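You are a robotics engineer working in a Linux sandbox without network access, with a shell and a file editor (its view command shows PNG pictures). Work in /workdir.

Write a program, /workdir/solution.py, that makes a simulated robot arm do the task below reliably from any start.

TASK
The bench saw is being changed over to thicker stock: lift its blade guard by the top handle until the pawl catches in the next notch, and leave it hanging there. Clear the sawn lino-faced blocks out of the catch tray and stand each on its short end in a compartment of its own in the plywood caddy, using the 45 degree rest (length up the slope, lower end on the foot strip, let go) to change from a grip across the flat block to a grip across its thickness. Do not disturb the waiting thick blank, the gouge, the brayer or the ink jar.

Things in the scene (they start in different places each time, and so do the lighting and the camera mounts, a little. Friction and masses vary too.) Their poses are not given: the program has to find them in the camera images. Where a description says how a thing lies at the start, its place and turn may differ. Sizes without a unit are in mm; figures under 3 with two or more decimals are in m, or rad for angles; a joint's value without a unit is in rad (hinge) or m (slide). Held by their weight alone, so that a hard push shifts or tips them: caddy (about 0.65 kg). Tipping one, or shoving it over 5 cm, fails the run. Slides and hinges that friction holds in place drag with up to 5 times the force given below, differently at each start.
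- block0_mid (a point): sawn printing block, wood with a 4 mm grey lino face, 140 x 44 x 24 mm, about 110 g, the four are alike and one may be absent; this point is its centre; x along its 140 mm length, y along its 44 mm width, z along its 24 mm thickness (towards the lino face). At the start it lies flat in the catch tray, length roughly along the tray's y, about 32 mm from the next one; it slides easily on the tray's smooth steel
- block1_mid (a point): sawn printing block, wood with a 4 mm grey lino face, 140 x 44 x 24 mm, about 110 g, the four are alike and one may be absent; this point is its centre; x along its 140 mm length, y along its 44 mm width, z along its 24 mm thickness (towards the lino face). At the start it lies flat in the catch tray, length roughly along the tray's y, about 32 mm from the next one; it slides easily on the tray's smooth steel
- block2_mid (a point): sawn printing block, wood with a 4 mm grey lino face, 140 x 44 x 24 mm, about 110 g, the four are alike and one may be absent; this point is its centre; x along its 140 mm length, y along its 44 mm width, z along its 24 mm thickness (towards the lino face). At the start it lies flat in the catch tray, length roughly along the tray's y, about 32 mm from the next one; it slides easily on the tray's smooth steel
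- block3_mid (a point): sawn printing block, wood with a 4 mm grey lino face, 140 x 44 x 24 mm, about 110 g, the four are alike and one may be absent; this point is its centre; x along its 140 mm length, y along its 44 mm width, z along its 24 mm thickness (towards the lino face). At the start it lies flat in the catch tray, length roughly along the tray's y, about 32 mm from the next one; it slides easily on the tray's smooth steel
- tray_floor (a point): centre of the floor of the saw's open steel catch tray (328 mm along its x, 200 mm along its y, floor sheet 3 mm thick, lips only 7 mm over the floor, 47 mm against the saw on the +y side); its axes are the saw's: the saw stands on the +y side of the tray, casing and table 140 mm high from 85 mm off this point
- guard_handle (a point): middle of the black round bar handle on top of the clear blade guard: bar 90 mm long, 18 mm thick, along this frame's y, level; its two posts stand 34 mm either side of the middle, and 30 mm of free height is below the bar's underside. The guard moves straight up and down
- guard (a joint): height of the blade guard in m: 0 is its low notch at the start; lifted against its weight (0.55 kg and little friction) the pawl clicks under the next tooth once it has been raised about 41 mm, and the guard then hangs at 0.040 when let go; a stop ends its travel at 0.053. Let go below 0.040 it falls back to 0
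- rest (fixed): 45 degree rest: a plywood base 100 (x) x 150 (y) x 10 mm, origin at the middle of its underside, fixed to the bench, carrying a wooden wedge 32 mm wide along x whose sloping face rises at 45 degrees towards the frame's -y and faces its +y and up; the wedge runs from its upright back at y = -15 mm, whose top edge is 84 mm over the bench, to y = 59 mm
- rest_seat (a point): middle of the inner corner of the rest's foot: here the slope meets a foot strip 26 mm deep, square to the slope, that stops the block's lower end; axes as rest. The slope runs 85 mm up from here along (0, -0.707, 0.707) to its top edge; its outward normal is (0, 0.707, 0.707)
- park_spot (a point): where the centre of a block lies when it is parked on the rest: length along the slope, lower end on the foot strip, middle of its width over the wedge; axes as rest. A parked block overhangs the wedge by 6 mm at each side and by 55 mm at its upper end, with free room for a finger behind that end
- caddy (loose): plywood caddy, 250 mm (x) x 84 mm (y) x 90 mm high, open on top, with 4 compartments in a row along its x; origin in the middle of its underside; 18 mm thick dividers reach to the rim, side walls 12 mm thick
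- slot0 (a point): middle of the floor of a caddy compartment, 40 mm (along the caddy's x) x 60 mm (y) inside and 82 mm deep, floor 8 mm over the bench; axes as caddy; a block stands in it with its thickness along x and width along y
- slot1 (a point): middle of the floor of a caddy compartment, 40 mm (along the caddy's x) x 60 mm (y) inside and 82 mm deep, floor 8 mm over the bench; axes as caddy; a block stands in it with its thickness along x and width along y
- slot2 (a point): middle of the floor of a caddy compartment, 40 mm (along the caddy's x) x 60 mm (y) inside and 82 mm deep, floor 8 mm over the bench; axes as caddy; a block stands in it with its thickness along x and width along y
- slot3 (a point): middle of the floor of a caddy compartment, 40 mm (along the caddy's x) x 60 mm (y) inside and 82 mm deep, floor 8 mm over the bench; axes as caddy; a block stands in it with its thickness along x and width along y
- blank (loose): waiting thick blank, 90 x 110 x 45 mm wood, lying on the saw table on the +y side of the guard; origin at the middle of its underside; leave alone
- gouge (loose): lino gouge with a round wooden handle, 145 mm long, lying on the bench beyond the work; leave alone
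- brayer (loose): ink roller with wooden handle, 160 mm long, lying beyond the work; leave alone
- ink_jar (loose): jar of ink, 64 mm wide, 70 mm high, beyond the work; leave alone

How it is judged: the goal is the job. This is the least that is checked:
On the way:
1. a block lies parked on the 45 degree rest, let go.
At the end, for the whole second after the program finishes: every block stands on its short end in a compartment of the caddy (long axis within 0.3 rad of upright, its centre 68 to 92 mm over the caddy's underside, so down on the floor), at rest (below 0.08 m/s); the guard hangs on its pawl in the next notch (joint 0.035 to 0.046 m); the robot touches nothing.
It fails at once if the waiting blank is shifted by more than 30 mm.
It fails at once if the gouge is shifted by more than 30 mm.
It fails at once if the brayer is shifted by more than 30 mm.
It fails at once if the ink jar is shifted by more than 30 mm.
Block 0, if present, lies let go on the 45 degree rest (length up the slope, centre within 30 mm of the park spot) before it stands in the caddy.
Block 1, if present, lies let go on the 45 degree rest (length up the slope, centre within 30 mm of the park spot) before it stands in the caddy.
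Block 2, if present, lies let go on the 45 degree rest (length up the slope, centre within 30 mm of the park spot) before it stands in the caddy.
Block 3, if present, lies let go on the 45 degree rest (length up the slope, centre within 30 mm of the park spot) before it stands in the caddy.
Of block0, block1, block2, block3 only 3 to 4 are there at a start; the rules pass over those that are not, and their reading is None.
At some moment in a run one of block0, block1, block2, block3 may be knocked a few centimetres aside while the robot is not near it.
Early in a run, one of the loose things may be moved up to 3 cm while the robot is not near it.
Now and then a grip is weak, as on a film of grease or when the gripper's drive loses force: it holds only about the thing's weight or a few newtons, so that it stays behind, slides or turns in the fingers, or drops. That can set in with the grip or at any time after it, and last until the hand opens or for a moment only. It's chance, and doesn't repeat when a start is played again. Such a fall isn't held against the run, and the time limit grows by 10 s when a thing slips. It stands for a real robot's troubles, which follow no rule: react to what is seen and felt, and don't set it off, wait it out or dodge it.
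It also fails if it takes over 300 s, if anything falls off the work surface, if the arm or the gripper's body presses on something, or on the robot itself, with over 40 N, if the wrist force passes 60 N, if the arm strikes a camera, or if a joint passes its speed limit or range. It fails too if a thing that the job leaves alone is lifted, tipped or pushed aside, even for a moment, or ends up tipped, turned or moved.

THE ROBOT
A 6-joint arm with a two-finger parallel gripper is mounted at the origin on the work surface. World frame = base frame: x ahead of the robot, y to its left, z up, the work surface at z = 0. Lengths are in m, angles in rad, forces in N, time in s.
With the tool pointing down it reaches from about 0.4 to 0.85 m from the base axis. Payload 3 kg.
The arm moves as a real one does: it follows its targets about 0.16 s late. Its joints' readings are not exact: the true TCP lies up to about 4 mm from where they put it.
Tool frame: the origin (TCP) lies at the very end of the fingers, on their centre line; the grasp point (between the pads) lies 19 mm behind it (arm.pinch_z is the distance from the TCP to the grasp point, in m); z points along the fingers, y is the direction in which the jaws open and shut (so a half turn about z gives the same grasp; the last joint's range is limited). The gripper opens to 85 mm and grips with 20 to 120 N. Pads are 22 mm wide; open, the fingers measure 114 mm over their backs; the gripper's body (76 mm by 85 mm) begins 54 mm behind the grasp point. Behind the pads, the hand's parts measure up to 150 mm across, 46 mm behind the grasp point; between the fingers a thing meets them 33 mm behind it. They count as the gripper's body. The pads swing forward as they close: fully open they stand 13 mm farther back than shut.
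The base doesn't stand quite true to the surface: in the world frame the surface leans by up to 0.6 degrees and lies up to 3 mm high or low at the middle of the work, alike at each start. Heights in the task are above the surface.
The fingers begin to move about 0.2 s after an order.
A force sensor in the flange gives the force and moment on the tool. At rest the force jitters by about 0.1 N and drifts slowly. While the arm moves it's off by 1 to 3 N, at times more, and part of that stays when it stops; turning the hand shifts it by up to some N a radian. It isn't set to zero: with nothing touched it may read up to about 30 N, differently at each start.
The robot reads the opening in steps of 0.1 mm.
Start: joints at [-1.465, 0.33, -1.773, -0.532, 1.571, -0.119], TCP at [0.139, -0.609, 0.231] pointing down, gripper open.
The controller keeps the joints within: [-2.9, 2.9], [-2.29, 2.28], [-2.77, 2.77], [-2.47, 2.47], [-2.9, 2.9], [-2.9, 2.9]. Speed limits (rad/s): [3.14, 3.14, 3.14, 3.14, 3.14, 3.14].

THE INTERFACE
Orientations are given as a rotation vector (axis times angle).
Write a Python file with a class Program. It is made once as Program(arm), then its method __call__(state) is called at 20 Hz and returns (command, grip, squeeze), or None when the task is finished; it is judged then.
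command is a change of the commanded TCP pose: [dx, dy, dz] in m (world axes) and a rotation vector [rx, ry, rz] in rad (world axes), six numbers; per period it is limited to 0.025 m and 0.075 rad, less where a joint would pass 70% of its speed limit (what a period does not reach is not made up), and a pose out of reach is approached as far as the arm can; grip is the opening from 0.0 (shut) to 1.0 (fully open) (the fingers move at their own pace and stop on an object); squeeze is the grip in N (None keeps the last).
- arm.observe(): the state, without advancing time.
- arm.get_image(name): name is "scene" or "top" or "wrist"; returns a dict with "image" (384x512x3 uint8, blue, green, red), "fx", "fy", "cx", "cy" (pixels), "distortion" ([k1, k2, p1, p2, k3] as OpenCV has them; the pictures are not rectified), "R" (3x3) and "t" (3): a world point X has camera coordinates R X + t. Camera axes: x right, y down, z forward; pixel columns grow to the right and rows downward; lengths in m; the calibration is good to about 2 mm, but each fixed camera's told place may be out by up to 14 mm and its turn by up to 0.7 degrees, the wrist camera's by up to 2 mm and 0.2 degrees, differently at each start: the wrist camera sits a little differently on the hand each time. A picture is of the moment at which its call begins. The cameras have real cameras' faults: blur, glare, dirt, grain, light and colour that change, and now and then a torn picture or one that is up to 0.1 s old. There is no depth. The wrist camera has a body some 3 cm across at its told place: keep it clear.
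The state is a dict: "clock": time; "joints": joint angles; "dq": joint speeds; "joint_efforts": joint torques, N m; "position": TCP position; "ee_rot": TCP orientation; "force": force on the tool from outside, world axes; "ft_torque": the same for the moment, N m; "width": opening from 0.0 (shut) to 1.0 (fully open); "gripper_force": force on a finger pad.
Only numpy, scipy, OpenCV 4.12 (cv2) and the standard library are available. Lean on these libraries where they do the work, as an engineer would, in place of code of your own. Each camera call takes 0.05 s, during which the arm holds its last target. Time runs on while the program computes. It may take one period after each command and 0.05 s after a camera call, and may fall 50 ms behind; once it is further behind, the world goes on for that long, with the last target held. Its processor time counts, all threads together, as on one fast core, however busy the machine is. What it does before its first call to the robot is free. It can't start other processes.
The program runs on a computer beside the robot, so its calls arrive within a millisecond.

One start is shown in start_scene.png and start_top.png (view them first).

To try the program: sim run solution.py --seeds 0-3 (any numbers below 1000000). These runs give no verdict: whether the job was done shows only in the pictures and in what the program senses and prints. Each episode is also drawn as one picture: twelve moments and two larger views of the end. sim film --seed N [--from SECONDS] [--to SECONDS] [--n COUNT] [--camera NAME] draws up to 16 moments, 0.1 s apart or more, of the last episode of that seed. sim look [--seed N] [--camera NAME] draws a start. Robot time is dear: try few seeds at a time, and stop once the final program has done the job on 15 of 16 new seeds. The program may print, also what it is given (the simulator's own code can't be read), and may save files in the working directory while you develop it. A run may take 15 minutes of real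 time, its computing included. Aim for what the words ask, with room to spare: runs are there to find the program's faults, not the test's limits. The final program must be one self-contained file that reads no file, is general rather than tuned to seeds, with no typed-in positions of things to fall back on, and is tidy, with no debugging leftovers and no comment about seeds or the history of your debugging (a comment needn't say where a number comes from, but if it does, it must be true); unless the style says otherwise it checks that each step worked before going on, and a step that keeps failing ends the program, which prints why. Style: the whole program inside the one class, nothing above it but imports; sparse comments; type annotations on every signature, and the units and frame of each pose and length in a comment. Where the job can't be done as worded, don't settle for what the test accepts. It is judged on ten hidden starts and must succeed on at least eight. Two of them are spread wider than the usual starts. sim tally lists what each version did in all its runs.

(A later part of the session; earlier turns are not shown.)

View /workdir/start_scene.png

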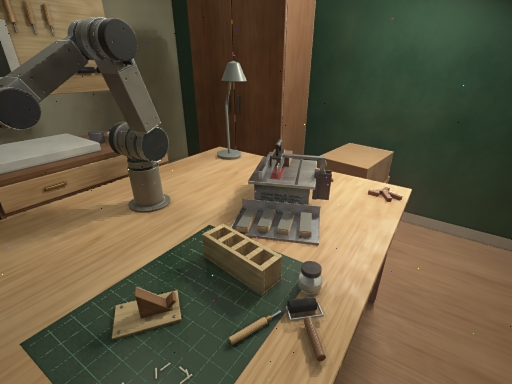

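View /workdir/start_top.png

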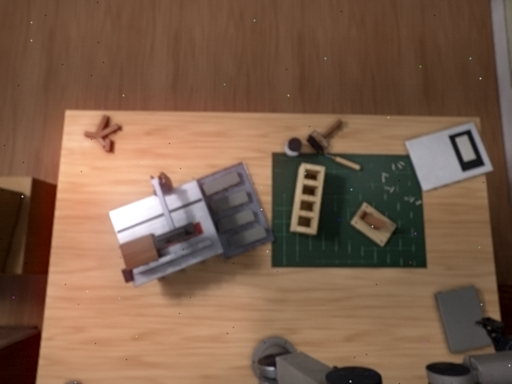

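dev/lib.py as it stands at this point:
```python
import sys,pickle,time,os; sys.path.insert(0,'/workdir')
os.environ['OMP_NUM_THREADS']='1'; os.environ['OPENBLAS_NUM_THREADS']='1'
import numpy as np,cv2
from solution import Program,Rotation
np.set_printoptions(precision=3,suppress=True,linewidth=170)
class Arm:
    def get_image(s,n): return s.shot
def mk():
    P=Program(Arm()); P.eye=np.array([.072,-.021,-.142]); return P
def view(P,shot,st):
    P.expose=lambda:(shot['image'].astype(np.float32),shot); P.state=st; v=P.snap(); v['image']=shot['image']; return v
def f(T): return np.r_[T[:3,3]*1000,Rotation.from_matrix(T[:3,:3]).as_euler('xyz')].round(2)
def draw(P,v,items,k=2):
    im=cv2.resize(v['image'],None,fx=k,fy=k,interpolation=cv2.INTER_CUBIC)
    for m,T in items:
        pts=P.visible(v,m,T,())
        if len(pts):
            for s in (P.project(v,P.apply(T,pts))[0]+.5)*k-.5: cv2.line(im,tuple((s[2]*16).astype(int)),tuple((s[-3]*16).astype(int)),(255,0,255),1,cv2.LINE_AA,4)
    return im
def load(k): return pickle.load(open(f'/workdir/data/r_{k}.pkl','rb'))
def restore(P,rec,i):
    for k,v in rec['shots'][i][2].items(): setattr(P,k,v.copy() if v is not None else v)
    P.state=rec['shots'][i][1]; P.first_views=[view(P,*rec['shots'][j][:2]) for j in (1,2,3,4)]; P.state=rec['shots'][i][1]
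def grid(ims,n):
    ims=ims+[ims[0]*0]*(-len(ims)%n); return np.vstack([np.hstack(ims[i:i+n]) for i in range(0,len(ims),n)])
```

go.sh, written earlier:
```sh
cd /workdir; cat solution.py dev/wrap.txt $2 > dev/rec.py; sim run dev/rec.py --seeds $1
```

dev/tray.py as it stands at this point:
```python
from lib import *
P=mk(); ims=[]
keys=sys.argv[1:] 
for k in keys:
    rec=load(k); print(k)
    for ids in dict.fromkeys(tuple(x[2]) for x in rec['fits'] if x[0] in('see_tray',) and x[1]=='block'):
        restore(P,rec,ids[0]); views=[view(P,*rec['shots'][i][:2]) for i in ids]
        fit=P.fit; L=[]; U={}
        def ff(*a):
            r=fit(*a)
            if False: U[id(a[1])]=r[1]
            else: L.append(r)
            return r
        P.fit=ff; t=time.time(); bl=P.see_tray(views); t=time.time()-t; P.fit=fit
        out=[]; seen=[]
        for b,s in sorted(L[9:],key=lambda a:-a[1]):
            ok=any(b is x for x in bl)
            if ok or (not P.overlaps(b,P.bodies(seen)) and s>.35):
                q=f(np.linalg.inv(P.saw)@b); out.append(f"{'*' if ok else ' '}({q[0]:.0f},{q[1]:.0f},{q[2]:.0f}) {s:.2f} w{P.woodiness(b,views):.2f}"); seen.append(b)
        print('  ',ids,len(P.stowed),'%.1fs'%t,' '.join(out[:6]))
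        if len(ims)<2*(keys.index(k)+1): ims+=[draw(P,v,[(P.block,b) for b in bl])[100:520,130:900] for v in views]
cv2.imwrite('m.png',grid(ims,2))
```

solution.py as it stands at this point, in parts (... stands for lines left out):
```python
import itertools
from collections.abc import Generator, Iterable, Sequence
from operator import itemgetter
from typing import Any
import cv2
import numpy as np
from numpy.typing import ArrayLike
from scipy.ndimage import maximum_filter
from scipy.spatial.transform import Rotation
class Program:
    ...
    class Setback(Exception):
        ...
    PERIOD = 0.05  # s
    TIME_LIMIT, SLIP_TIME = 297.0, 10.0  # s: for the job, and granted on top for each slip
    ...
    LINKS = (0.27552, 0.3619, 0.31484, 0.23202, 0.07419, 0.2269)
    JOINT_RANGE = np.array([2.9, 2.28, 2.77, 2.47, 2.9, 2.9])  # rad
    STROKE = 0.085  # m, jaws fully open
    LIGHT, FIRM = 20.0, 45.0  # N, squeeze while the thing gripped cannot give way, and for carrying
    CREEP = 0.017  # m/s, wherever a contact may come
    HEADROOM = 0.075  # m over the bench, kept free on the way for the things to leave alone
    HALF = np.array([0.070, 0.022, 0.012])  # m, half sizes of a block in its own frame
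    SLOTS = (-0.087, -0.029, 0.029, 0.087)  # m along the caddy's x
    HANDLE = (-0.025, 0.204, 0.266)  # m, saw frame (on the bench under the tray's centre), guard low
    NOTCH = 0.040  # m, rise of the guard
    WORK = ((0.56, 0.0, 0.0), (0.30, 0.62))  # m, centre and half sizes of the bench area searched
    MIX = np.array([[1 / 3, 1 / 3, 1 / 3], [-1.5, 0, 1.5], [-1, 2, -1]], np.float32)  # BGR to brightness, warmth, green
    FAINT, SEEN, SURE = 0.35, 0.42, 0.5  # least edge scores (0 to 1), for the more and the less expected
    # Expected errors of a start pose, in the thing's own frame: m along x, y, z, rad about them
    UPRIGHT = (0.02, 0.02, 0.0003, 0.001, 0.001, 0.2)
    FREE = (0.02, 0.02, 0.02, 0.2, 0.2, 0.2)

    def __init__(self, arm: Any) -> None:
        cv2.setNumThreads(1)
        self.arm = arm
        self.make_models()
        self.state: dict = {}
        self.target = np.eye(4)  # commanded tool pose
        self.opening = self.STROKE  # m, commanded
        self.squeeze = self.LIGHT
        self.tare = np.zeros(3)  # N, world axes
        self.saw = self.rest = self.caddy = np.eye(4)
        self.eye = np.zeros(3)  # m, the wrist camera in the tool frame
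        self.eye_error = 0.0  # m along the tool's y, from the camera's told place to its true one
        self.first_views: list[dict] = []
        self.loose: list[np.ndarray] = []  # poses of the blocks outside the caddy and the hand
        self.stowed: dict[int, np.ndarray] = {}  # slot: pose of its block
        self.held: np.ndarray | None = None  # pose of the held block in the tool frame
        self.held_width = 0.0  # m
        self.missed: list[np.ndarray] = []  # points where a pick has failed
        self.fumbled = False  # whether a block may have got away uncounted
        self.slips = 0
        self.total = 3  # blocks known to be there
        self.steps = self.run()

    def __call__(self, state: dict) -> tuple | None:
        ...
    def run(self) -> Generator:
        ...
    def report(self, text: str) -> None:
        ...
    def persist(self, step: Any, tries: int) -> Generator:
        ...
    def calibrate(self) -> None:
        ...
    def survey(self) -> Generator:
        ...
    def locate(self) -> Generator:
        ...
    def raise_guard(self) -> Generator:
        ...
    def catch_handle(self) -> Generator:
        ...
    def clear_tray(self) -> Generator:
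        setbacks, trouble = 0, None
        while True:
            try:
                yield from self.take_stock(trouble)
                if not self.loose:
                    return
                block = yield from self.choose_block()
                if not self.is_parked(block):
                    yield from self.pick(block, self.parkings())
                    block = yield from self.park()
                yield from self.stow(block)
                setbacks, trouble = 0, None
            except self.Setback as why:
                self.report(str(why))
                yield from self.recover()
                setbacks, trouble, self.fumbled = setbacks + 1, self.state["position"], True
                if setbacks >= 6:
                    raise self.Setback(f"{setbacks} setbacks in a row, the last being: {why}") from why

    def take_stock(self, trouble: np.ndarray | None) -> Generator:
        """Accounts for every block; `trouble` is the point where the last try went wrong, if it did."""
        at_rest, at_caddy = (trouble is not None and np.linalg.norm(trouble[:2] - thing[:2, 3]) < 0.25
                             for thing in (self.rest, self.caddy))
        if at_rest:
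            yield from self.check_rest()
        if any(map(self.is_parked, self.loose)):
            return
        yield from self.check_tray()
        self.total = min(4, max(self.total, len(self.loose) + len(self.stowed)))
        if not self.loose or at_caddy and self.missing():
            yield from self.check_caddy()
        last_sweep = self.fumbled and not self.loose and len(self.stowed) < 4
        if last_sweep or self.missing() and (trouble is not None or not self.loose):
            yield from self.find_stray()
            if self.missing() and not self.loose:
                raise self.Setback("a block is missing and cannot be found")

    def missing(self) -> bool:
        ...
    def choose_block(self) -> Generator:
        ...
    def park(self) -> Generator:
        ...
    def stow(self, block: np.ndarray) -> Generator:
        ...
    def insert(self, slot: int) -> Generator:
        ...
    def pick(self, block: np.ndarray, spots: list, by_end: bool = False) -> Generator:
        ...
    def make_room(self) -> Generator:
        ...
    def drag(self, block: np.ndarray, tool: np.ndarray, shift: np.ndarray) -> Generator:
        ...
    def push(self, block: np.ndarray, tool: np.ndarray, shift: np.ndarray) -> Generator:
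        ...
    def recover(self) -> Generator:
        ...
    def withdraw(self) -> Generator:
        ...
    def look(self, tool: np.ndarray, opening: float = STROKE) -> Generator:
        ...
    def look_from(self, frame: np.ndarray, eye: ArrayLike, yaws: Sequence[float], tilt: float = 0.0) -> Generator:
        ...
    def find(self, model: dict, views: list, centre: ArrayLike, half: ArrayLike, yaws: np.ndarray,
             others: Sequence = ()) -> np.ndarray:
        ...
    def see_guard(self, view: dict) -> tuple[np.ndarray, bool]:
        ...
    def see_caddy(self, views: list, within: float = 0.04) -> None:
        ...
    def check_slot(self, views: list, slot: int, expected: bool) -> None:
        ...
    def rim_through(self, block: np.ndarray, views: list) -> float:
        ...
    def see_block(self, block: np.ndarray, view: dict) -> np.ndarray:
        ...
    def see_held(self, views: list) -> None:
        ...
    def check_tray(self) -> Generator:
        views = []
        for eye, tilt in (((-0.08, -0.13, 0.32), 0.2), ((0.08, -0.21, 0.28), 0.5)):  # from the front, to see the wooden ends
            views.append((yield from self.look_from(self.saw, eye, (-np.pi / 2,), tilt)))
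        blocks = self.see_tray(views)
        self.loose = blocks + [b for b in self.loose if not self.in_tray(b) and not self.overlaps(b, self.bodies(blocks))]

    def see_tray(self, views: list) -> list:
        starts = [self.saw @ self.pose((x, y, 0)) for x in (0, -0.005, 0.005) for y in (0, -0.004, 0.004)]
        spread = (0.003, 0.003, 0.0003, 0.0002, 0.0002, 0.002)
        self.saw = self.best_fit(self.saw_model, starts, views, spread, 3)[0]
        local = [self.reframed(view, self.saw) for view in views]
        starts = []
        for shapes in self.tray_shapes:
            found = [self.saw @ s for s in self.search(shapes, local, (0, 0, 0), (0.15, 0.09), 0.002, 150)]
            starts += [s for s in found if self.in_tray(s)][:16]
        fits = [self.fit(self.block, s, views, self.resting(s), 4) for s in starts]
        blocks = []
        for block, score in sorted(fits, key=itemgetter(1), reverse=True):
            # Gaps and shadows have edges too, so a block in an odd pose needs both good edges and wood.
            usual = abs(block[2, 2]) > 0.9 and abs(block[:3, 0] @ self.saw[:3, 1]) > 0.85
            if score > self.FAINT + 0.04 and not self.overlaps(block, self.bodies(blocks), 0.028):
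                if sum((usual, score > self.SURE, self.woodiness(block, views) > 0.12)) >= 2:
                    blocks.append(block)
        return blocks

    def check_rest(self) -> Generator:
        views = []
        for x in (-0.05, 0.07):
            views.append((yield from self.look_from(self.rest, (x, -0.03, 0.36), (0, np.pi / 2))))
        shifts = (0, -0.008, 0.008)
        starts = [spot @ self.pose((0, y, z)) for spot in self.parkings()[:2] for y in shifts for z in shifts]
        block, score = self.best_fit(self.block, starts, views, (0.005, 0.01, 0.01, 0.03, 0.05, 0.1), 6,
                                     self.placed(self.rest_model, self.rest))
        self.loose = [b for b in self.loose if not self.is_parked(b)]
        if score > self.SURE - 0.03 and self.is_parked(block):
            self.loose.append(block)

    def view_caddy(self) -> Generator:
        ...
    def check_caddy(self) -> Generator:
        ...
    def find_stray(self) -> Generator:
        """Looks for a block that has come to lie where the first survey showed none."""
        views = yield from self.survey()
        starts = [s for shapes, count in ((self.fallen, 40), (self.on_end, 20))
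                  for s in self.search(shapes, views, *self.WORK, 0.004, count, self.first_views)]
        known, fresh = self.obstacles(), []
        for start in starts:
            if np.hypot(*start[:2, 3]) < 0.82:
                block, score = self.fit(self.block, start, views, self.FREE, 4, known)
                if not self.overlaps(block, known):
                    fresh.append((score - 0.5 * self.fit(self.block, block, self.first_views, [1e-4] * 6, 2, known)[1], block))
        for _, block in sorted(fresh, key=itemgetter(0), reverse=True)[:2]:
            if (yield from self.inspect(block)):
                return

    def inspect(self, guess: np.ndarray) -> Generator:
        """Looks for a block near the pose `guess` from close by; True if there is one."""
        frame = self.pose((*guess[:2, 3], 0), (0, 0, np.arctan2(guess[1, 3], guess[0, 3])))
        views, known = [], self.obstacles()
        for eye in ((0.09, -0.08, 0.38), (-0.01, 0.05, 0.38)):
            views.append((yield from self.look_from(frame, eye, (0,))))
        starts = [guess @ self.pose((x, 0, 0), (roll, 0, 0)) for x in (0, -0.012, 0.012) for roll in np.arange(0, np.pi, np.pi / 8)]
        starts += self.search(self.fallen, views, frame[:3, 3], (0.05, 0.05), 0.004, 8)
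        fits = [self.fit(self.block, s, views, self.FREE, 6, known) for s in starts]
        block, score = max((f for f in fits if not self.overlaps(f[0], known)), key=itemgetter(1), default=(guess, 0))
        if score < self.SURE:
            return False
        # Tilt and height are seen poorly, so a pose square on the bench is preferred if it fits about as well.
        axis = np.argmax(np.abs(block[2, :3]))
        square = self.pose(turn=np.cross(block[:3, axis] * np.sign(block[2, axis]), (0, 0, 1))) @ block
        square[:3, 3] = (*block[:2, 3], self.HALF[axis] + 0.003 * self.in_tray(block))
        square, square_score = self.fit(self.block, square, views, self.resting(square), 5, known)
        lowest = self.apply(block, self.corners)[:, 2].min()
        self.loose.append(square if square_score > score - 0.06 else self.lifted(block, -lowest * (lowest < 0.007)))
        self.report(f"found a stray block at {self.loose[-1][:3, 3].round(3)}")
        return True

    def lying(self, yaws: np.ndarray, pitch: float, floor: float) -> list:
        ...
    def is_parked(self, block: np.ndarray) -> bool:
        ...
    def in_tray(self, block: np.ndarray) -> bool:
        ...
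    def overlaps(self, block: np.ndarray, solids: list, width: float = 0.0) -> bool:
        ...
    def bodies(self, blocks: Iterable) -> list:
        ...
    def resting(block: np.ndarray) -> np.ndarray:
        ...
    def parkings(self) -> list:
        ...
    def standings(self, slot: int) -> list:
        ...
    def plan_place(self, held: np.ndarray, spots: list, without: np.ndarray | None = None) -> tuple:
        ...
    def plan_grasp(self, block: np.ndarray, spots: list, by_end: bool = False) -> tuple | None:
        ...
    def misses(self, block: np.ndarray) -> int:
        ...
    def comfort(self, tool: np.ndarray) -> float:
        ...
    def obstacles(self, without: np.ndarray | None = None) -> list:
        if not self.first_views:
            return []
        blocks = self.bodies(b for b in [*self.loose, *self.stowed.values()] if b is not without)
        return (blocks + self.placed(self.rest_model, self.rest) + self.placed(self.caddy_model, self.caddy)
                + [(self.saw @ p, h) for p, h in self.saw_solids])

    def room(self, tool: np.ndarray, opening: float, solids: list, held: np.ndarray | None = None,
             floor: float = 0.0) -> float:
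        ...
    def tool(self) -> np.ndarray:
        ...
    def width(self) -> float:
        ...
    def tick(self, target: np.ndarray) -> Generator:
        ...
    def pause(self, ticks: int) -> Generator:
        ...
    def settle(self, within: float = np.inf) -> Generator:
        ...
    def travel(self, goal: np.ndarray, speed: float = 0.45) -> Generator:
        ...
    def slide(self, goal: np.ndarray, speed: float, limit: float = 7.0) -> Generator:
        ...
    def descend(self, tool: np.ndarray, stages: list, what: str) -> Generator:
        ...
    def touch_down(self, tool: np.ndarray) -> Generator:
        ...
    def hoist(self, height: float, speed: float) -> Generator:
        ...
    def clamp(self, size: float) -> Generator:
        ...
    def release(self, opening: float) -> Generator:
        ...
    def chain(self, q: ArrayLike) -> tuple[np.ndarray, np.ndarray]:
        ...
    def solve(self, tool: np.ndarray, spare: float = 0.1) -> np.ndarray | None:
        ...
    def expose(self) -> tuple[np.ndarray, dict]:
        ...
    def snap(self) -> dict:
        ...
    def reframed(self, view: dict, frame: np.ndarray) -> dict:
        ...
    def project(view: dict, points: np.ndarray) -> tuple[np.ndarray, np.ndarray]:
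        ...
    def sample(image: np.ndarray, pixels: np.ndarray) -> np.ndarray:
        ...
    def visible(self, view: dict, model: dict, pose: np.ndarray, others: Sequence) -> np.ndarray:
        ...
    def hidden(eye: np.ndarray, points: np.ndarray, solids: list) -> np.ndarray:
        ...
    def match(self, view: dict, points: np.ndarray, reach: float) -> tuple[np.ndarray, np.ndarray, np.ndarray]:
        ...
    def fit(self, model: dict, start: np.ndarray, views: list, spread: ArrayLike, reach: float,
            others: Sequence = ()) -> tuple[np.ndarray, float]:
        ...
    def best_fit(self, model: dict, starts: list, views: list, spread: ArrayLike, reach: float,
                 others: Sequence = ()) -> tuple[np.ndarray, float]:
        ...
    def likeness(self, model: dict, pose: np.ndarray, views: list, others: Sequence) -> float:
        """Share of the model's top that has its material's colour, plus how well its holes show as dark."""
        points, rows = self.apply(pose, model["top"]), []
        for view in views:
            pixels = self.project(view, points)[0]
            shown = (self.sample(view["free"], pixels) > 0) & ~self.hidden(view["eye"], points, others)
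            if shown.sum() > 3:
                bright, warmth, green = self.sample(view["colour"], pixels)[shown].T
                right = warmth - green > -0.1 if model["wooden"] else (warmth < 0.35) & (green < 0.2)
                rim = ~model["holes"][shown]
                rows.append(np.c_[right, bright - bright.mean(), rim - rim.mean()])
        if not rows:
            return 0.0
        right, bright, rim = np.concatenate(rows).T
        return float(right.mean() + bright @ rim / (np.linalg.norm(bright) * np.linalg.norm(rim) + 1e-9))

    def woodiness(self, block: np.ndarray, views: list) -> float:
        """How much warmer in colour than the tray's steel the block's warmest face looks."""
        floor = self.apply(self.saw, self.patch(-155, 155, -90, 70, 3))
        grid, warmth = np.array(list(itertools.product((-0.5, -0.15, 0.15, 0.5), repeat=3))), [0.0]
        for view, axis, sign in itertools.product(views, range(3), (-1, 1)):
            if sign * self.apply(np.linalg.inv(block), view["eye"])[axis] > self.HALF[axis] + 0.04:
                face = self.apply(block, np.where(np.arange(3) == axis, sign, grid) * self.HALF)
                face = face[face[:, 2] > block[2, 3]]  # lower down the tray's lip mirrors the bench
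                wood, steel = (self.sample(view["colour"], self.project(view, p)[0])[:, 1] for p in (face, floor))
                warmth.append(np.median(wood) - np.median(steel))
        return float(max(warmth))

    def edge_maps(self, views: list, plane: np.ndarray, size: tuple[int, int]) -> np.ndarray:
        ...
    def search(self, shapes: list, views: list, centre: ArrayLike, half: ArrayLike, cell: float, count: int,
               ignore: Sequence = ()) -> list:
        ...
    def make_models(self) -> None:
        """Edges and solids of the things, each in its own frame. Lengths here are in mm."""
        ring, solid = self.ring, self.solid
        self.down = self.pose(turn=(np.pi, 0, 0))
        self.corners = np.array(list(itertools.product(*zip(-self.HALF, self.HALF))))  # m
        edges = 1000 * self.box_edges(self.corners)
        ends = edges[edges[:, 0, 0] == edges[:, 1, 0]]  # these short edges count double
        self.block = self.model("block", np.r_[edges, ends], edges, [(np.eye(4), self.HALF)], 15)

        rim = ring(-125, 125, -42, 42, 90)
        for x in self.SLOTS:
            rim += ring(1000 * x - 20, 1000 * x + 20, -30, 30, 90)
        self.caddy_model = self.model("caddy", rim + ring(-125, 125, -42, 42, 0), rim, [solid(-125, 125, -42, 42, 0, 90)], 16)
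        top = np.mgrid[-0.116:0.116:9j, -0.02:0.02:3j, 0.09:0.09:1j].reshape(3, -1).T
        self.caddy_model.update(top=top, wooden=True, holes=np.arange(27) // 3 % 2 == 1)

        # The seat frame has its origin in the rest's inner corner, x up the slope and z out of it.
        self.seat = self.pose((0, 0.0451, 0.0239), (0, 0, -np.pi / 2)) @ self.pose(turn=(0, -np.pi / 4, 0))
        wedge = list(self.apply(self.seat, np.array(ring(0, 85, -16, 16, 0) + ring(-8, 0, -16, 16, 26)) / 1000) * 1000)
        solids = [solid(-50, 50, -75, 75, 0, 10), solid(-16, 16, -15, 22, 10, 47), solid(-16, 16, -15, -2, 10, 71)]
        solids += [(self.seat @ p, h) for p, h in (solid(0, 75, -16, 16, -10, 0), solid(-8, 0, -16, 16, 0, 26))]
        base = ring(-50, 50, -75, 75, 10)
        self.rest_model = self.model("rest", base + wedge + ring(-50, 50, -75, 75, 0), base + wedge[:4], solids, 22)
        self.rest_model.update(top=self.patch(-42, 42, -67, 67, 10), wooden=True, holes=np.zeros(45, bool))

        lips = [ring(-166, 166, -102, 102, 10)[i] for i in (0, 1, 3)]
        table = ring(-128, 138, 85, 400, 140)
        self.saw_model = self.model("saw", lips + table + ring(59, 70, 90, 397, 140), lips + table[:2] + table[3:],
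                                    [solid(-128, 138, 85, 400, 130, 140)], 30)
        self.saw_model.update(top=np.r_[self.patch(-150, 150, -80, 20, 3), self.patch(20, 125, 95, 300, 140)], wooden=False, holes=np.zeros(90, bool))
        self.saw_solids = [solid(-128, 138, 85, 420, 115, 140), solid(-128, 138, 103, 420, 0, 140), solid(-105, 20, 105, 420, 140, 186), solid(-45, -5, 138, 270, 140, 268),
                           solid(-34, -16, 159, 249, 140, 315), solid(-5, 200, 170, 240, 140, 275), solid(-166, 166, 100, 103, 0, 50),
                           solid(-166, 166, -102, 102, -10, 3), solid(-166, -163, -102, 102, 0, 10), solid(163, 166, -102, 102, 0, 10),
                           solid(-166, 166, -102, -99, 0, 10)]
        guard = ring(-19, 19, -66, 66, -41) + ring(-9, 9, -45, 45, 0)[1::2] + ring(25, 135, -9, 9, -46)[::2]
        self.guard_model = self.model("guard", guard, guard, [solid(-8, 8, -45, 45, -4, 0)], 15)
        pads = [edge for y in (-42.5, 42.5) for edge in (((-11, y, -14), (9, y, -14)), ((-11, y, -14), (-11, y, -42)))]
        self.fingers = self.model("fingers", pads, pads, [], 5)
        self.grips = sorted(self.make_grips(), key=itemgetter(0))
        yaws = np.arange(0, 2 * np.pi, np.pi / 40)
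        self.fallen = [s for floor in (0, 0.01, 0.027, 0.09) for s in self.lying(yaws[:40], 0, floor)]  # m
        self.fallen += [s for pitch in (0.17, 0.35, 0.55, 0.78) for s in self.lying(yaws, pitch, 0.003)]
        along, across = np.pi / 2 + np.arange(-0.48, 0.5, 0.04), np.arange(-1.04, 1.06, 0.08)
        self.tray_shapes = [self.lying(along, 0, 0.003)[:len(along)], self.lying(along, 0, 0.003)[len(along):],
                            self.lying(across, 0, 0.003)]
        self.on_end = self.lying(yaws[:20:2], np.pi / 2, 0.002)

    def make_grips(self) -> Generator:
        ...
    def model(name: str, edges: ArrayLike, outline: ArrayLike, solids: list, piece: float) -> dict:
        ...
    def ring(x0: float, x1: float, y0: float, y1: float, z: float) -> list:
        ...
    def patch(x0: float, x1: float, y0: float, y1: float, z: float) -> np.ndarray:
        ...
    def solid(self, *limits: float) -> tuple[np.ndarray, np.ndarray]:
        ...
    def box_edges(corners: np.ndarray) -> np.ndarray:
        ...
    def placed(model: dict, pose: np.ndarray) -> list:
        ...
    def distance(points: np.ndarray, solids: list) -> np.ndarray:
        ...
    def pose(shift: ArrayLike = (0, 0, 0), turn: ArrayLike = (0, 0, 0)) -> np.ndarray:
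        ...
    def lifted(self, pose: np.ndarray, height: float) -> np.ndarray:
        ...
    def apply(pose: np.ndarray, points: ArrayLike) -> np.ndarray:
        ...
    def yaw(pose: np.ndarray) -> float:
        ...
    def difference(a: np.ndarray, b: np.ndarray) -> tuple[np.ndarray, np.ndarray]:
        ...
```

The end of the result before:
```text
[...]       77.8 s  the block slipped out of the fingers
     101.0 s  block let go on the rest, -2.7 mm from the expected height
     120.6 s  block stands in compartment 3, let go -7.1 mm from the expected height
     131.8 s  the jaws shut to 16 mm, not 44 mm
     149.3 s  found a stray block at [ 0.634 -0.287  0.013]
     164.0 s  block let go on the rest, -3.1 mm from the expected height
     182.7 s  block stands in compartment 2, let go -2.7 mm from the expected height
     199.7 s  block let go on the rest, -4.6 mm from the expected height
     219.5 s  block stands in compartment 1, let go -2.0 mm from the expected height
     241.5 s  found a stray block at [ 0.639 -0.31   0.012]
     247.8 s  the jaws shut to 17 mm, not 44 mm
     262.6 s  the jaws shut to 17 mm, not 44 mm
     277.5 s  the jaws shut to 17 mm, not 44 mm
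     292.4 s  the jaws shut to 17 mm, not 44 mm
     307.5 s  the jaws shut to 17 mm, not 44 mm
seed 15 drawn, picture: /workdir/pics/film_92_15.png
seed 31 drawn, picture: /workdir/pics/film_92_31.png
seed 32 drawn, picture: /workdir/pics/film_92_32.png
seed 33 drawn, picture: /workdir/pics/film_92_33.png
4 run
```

```bash
cd /workdir && sim film --seed 33 --from 120 --to 150 --n 16 --camera wrist; sim film --seed 32 --from 26 --to 34 --n 8 --camera wrist; sim film --seed 31 --from 213 --to 221 --n 8 --camera wrist; sim tally | tail -3
```

View /workdir/pics/film_92_33.png

```text
picture: /workdir/pics/part_2_33.png
picture: /workdir/pics/part_3_32.png
picture: /workdir/pics/part_4_31.png
version 15, dev/rec.py: 4 runs, on seeds 13,22,29-30; peak wrist force 31 N, highest fall 25 mm, largest shift of a thing to be left alone 0 mm
version 16, dev/rec.py: 4 runs, on seeds 15,31-33; peak wrist force 25 N, highest fall 99 mm, largest shift of a thing to be left alone 57 mm
The program as it stands hasn't run.
```

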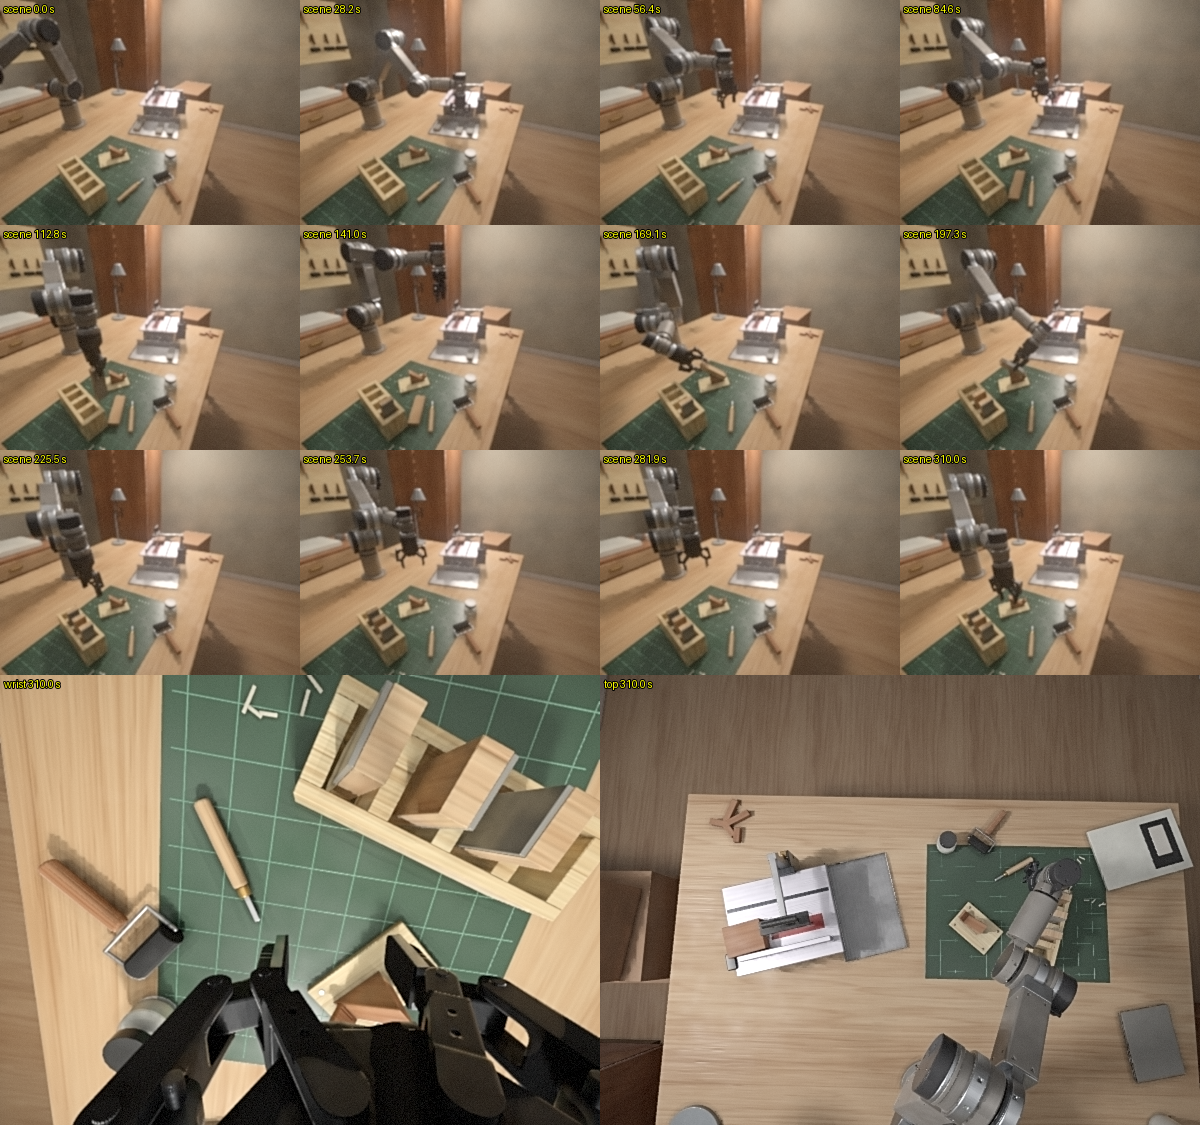

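View /workdir/pics/part_2_33.png

View /workdir/pics/part_3_32.png

View /workdir/pics/part_4_31.png

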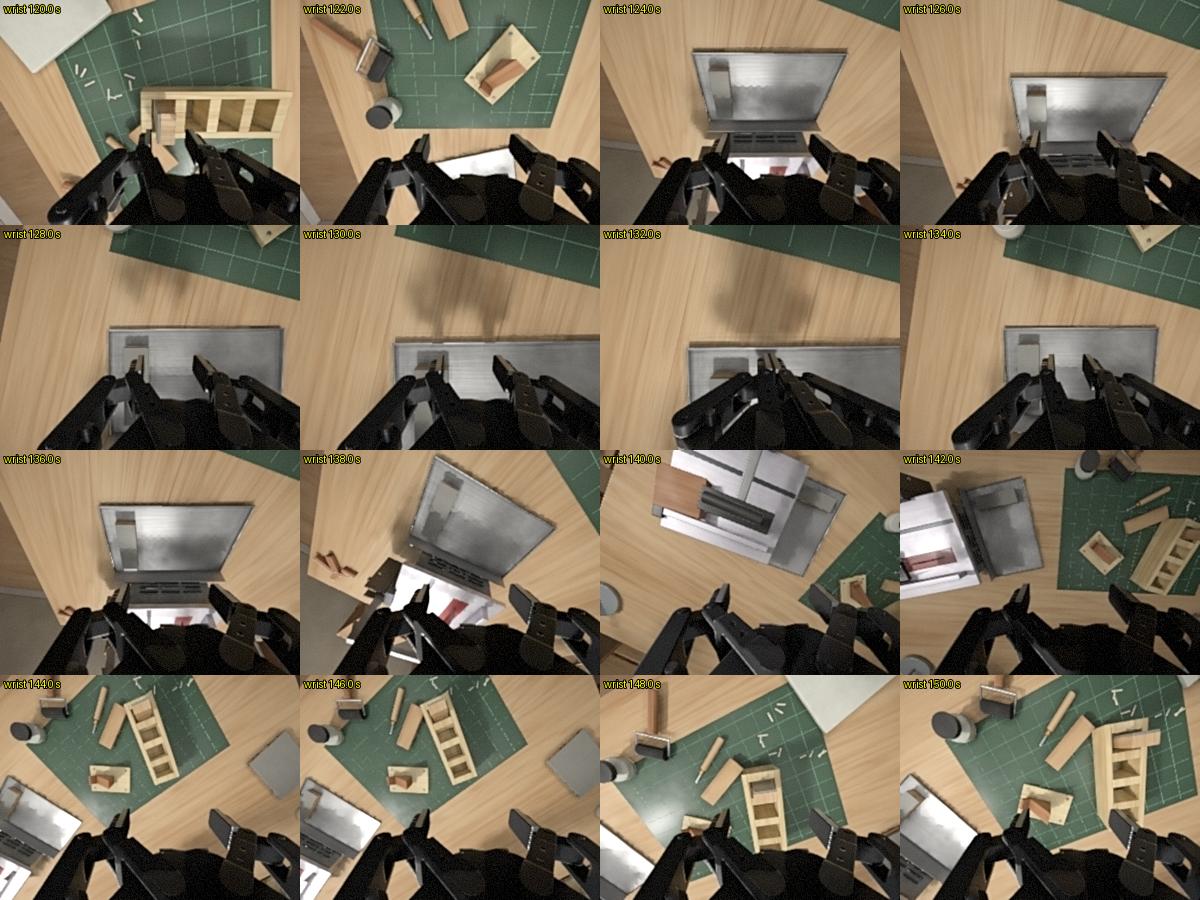

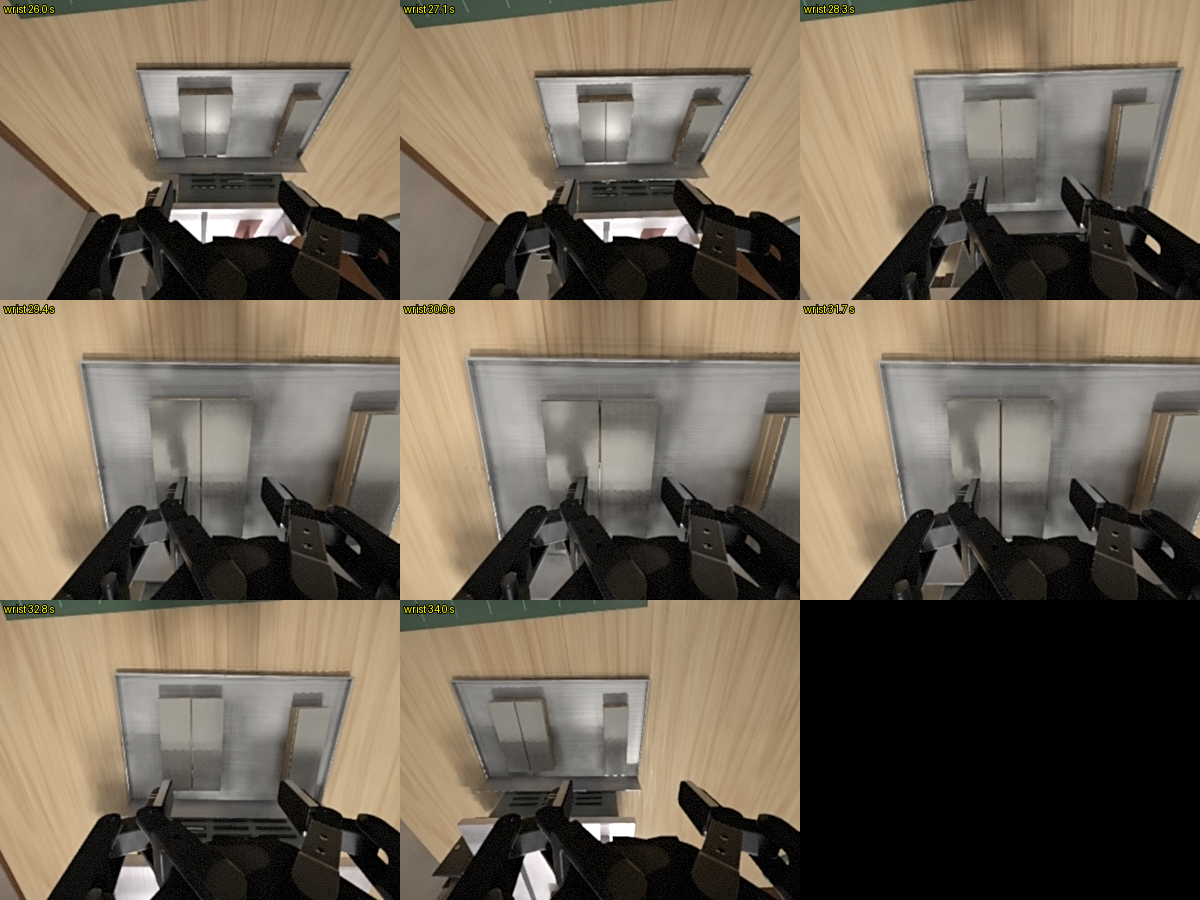

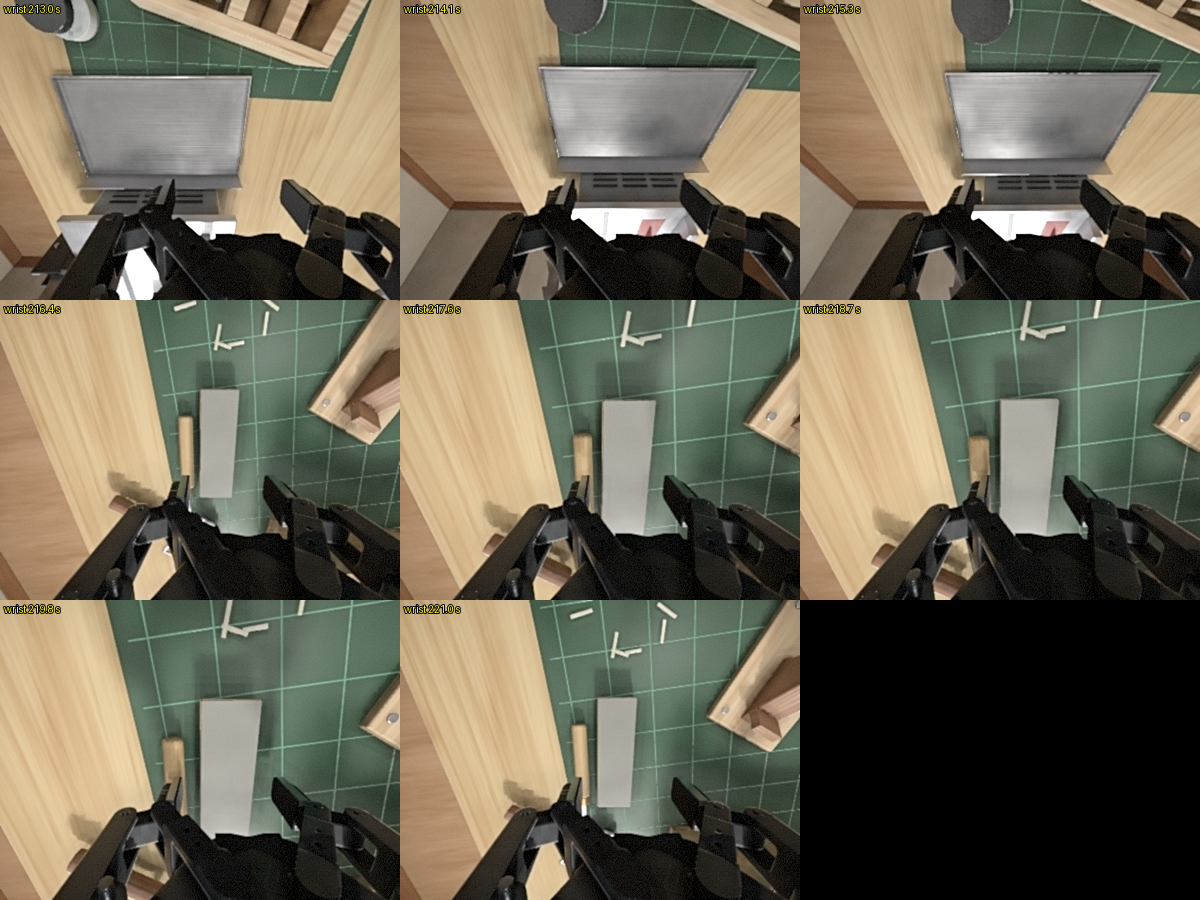

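```bash
cd /workdir && python3 - <<'E'
s=open('solution.py').read()
s=s.replace("        self.fumbled = False  # whether a block may have got away uncounted\n","        self.clutter: list = []  # solids round the other things on the mat, near a stray block\n")
s=s.replace('setbacks, trouble, self.fumbled = setbacks + 1, self.state["position"], True','setbacks, trouble = setbacks + 1, self.state["position"]')
s=s.replace('''        last_sweep = self.fumbled and not self.loose and len(self.stowed) < 4
        if last_sweep or self.missing() and (trouble is not None or not self.loose):
''','''        if self.missing() and (trouble is not None or not self.loose):
''')
s=s.replace('''        self.total = min(4, max(self.total, len(self.loose) + len(self.stowed)))
''','')
old=s[s.index("        blocks = self.see_tray(views)"):s.index("    def see_tray")]
s=s.replace(old,'''        blocks, doubtful = self.see_tray(views)
        self.loose = blocks + [b for b in self.loose if not self.in_tray(b) and not self.overlaps(b, self.bodies(blocks))]
        self.total = min(4, max(self.total, len(blocks) - doubtful + len(self.stowed)))

''')
s=s.replace('''    def see_tray(self, views: list) -> list:
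''','''    def see_tray(self, views: list) -> tuple[list, int]:
        """Poses of the blocks in the tray, and how many of them are doubtful."""
''')
old=s[s.index("        blocks = []\n        for block, score in sorted(fits"):s.index("    def check_rest")]
s=s.replace(old,'''        blocks, doubtful = [], 0
        for block, score in sorted(fits, key=itemgetter(1), reverse=True):
            if score < self.FAINT or self.overlaps(block, self.bodies(blocks), 0.028):
                continue
            # Gaps and shadows have edges too, so a block in an odd pose must show both good edges and wood.
            usual = abs(block[2, 2]) > 0.9 and abs(block[:3, 0] @ self.saw[:3, 1]) > 0.85
            if sum((usual, score > self.SURE, self.woodiness(block, views, (0,) if usual else (0, 1, 2)) > 0.15)) >= 2:
                blocks.append(block)
                doubtful += score < self.SURE
        return blocks, doubtful

''')
s=s.replace('''    def woodiness(self, block: np.ndarray, views: list) -> float:
        """How much warmer in colour than the tray's steel the block's warmest face looks."""''','''    def woodiness(self, block: np.ndarray, views: list, axes: Sequence[int]) -> float:
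        """How much warmer in colour than the tray's steel the warmest of the block's faces on `axes` looks."""''')
s=s.replace("itertools.product(views, range(3), (-1, 1)):\n            if sign","itertools.product(views, axes, (-1, 1)):\n            if sign")
# strays
s=s.replace("        known, fresh = self.obstacles(), []\n","        self.clutter = []\n        known, fresh = self.obstacles(), []\n")
s=s.replace("        views, known = [], self.obstacles()\n","        self.clutter = []\n        views, known = [], self.obstacles()\n")
s=s.replace('''        block, score = max((f for f in fits if not self.overlaps(f[0], known)), key=itemgetter(1), default=(guess, 0))
''','''        fits = [f for f in fits if not self.overlaps(f[0], known) and self.likeness(self.block, f[0], views, known) > 0.85]
        block, score = max(fits, key=itemgetter(1), default=(guess, 0))
''')
s=s.replace('''        self.report(f"found a stray block at {self.loose[-1][:3, 3].round(3)}")
        return True
''','''        self.clutter = self.see_clutter(views, block[:3, 3])
        self.report(f"found a stray block at {self.loose[-1][:3, 3].round(3)}")
        return True

    def see_clutter(self, views: list, centre: np.ndarray) -> list:
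        """Solids round the unknown things that lie on the green mat near the point `centre`."""
        cell, n = 0.002, 161  # m, cells along a side
        corner = self.pose((*centre[:2] - cell * (n // 2), 0.008))
        points = self.apply(corner, cell * np.mgrid[:1, :n, :n].reshape(3, -1).T[:, ::-1])
        mat, seen = np.zeros((2, n, n), bool)
        for view in views:
            pixels = self.project(view, points.reshape(n, n, 3))[0]
            shown = (self.sample(view["free"], pixels) > 0) & ~self.hidden(view["eye"], points, self.obstacles()).reshape(n, n)
            mat |= shown & (self.sample(view["colour"], pixels) @ (0, 1, -1) < self.MAT)
            seen |= shown
        mat = cv2.morphologyEx(mat.astype(np.uint8), cv2.MORPH_OPEN, np.ones((3, 3)))
        if not mat.any():
            return []
        other = cv2.fillConvexPoly(np.zeros_like(mat), cv2.convexHull(cv2.findNonZero(mat)), 1) & ~mat & seen
        other &= self.distance(points, self.obstacles()).reshape(n, n) > 0.005
        other = cv2.morphologyEx(other, cv2.MORPH_OPEN, np.ones((5, 5)))
        solids = []
        for blob in cv2.findContours(other, cv2.RETR_EXTERNAL, cv2.CHAIN_APPROX_SIMPLE)[0]:
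            (x, y), size, angle = cv2.minAreaRect(blob)
            half = cell * (np.array([*size, min(*size, 35)]) / 2 + 1)  # taken to be as high as it is wide
            solids.append((corner @ self.pose((cell * x, cell * y, half[2] - 0.008), (0, 0, np.radians(angle))), half))
        return solids
''')
s=s.replace("right = warmth - green > -0.1 if model","right = warmth - green > self.MAT if model")
s=s.replace("    FAINT, SEEN, SURE =","    MAT = -0.2  # the cutting mat's warmth less its green is below this\n    FAINT, SEEN, SURE =")
s=s.replace("+ [(self.saw @ p, h) for p, h in self.saw_solids])","+ [(self.saw @ p, h) for p, h in self.saw_solids] + self.clutter)")
s=s.replace('''[(np.eye(4), self.HALF)], 15)
''','''[(np.eye(4), self.HALF)], 15)
        inside = 0.8 * self.block["points"][:, 3]
        self.block.update(top=inside, wooden=True, holes=np.zeros(len(inside), bool))
''')
open('solution.py','w').write(s)
w=open('dev/wrap.txt').read()
w=w.replace("        if r is None:\n","        if r is None or st['clock'] > 296 and not s.rec.get('late') and s.rec.setdefault('late', 1):\n")
open('dev/wrap.txt','w').write(w)
t=open('dev/tray.py').read().replace("bl=P.see_tray(views)","bl=P.see_tray(views)[0]").replace("w{P.woodiness(b,views):.2f}","w{P.woodiness(b,views,(0,)):.2f}")
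open('dev/tray.py','w').write(t)
E
cat > dev/stray.py <<'E'
from lib import *
P=mk(); ims=[]
for k in sys.argv[1:]:
    rec=load(k)
    for ids in dict.fromkeys(tuple(x[2]) for x in rec['fits'] if x[0]=='inspect'):
        restore(P,rec,ids[0]); P.clutter=[]; V=[view(P,*rec['shots'][j][:2]) for j in ids]; known=P.obstacles()
        F=[x for x in rec['fits'] if tuple(x[2])==ids and x[0]=='inspect']; x=max(F,key=lambda x:x[5]); b=x[4]
        lk=P.likeness(P.block,b,V,known); P.loose=P.loose+[b]; t=time.time(); C=P.see_clutter(V,b[:3,3])
        print(k,ids,f(b)[:3],'score %.2f like %.2f'%(x[5],lk),'%.2fs'%(time.time()-t),[(h*2000).round() for _,h in C])
        items=[(P.block,b)]
        for T,h in C:
            import itertools
            e=P.box_edges(np.array(list(itertools.product(*zip(-h,h)))))*1000; items.append((P.model('c',e,e,[],4),T))
        ims.append(cv2.resize(draw(P,V[0],items)[:600,112:912],None,fx=.6,fy=.6,interpolation=cv2.INTER_AREA))
cv2.imwrite('m.png',grid(ims[:16],4))
E
python3 dev/stray.py 0019bd35 00110be1 00051a68 003bf2e8 00983ac2
cat > dev/look.txt <<'E'

Rec = Program
class Program(Rec):
    def clear_tray(s):
        yield from s.check_tray(); print(len(s.loose))
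E
bash dev/go.sh 32 dev/look.txt | tail -5; python3 dev/tray.py 003811d8 003495df 002017c9 005e2b84 0038ed21 006277d2 0019bd35 >/tmp/tr.txt; cut -c1-190 /tmp/tr.txt;  python3 dev/stray.py 0019bd35 00110be1 00051a68 003bf2e8 00983ac2 >/dev/null
```

View /workdir/m.png

```text
0019bd35 (22, 23) [ 710.1  -425.26   13.48] score 0.69 like 1.00 0.48s [array([23., 95., 23.])]
0019bd35 (36, 37) [ 616.42 -154.92   73.87] score 0.69 like 1.00 0.46s [array([68., 56., 56.]), array([89., 31., 31.]), array([31., 72., 31.]), array([ 44., 118.,  44.]), array([23., 77., 23.])]
    3
      27.3 s  done: guard raised, 0 blocks in the caddy
    rec 003811d8
seed 32 drawn, picture: /workdir/pics/film_93_32.png
1 run
003811d8
   (9, 10) 0 1.0s *(37,6,15) 0.57 w0.40 *(-109,15,14) 0.55 w0.41 *(80,7,15) 0.50 w0.40  (-56,-81,15) 0.37 w0.00
003495df
   (9, 10) 0 0.7s *(39,1,13) 0.63 w0.47 *(-37,9,13) 0.62 w0.42 *(-109,12,14) 0.62 w0.35 *(113,4,14) 0.61 w0.46  (-74,-82,14) 0.38 w0.00  (83,-81,14) 0.35 w0.00
   (16, 17) 1 0.6s *(-109,7,14) 0.61 w0.34 *(113,-1,15) 0.61 w0.48 *(-36,3,14) 0.54 w0.40
   (23, 24) 2 0.6s *(-109,5,14) 0.61 w0.38 *(-37,1,13) 0.61 w0.38
   (30, 31) 3 0.7s *(-109,5,14) 0.59 w0.36  (-62,-34,25) 0.37 w0.04
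   (37, 38) 4 0.7s 
002017c9
   (9, 10) 0 0.7s *(-106,-4,14) 0.65 w0.50 *(-32,-6,14) 0.64 w0.56 *(43,-1,14) 0.60 w0.59  (-80,-91,24) 0.43 w0.05  (84,-81,16) 0.38 w0.00  (-137,-13,24) 0.36 w0.19
   (16, 17) 1 0.7s *(-106,-4,14) 0.64 w0.52 *(43,-0,14) 0.62 w0.53  (-137,-33,25) 0.41 w0.12  (-71,-29,24) 0.38 w0.01
   (23, 24) 2 0.7s *(-106,-6,14) 0.66 w0.53  (84,-83,15) 0.38 w0.00  (-137,-3,24) 0.37 w0.21  (-71,-30,24) 0.37 w0.03
   (30, 31) 3 0.8s  (-138,-33,24) 0.37 w0.13  (85,-81,15) 0.35 w0.00
005e2b84
   (9, 10) 0 0.8s *(41,2,15) 0.63 w0.48 *(-37,-28,14) 0.61 w0.69 *(-115,-2,14) 0.59 w0.43 *(115,-8,15) 0.59 w0.47  (77,-25,25) 0.45 w0.00  (-72,-29,14) 0.44 w0.00
   (16, 17) 1 0.8s *(-37,-28,14) 0.61 w0.68 *(-115,-2,14) 0.60 w0.44 *(114,-9,15) 0.58 w0.46  (-72,-28,14) 0.43 w0.00  (144,-29,25) 0.42 w0.00
   (23, 24) 2 0.7s *(-38,-27,13) 0.61 w0.68 *(-115,-2,14) 0.58 w0.41  (-72,-28,14) 0.45 w0.00  (131,-30,15) 0.38 w0.00
   (30, 31) 3 0.8s *(-115,-2,14) 0.57 w0.44  (131,-29,15) 0.40 w0.00
   (37, 38) 4 0.7s  (83,-78,15) 0.39 w0.02  (-134,-30,16) 0.36 w0.02
0038ed21
   (7, 8) 0 0.6s *(117,-6,15) 0.64 w0.52 *(1,-12,15) 0.64 w0.65 *(-114,0,15) 0.61 w0.57 *(50,-3,14) 0.60 w0.60  (84,-21,25) 0.40 w0.00  (145,-32,26) 0.36 w0.00
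   (14, 15) 1 0.6s *(1,-11,15) 0.64 w0.73 *(117,-6,15) 0.64 w0.55 *(50,-3,15) 0.60 w0.63  (83,-21,25) 0.38 w0.01
   (21, 22) 2 0.7s *(1,-9,15) 0.64 w0.74 *(50,1,14) 0.63 w0.62  (58,-88,26) 0.38 w0.02
   (23, 24) 2 0.9s *(53,-3,14) 0.66 w0.66 *(-10,-10,14) 0.64 w0.71
   (25, 26) 2 0.8s *(62,-2,14) 0.67 w0.64 *(-13,-10,14) 0.62 w0.71
   (32, 33) 3 0.8s *(-14,-10,14) 0.62 w0.71  (80,50,15) 0.35 w0.07
   (39, 40) 4 0.8s  (82,-80,16) 0.36 w0.00
006277d2
   (7, 8) 0 0.9s *(38,-6,13) 0.67 w0.73 *(116,8,13) 0.66 w0.74 *(-36,-2,13) 0.65 w0.77 *(-109,-9,14) 0.61 w0.73  (-75,-30,25) 0.46 w0.08  (24,-92,25) 0.42 w0.00
   (14, 15) 1 0.9s *(-36,-4,13) 0.66 w0.78 *(116,5,13) 0.65 w0.71 *(-109,-12,15) 0.58 w0.77  (-74,-32,25) 0.45 w0.09
   (21, 22) 2 0.9s *(-37,-1,13) 0.66 w0.72 *(-109,-8,15) 0.60 w0.70  (-74,-29,25) 0.45 w0.08  (83,-80,14) 0.40 w0.00  (-140,-32,25) 0.35 w0.11
   (26, 27) 2 0.9s *(-38,-4,13) 0.67 w0.76 *(-110,-11,14) 0.61 w0.82  (-74,-32,25) 0.45 w0.11  (12,-80,15) 0.38 w0.00  (131,-32,15) 0.36 w0.00
   (33, 34) 3 0.9s *(-109,-12,14) 0.61 w0.74  (83,-80,15) 0.39 w0.00
   (40, 41) 4 0.9s  (83,-80,15) 0.39 w0.00  (-88,-81,15) 0.36 w0.00
0019bd35
   (9, 10) 0 0.9s *(45,-8,14) 0.62 w0.39 *(-112,5,14) 0.61 w0.38 *(-32,7,14) 0.60 w0.43 *(116,2,15) 0.58 w0.37  (6,-32,26) 0.36 w0.00  (81,-29,26) 0.36 w0.01
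   (14, 15) 0 0.8s *(-32,7,13) 0.64 w0.48 *(-112,4,14) 0.62 w0.39 *(116,2,15) 0.56 w0.43
   (28, 29) 0 0.9s *(-117,4,14) 0.60 w0.37 *(-38,7,13) 0.60 w0.43 *(110,2,15) 0.58 w0.38
   (47, 48) 1 1.0s *(-32,6,14) 0.60 w0.48 *(-112,4,14) 0.59 w0.40 *(115,1,15) 0.57 w0.43  (144,-30,26) 0.35 w0.15
   (55, 56) 2 0.9s *(-117,4,14) 0.59 w0.40 *(-38,7,14) 0.59 w0.48
   (63, 64) 3 0.9s *(-112,4,14) 0.58 w0.44
   (71, 72) 4 0.7s
```

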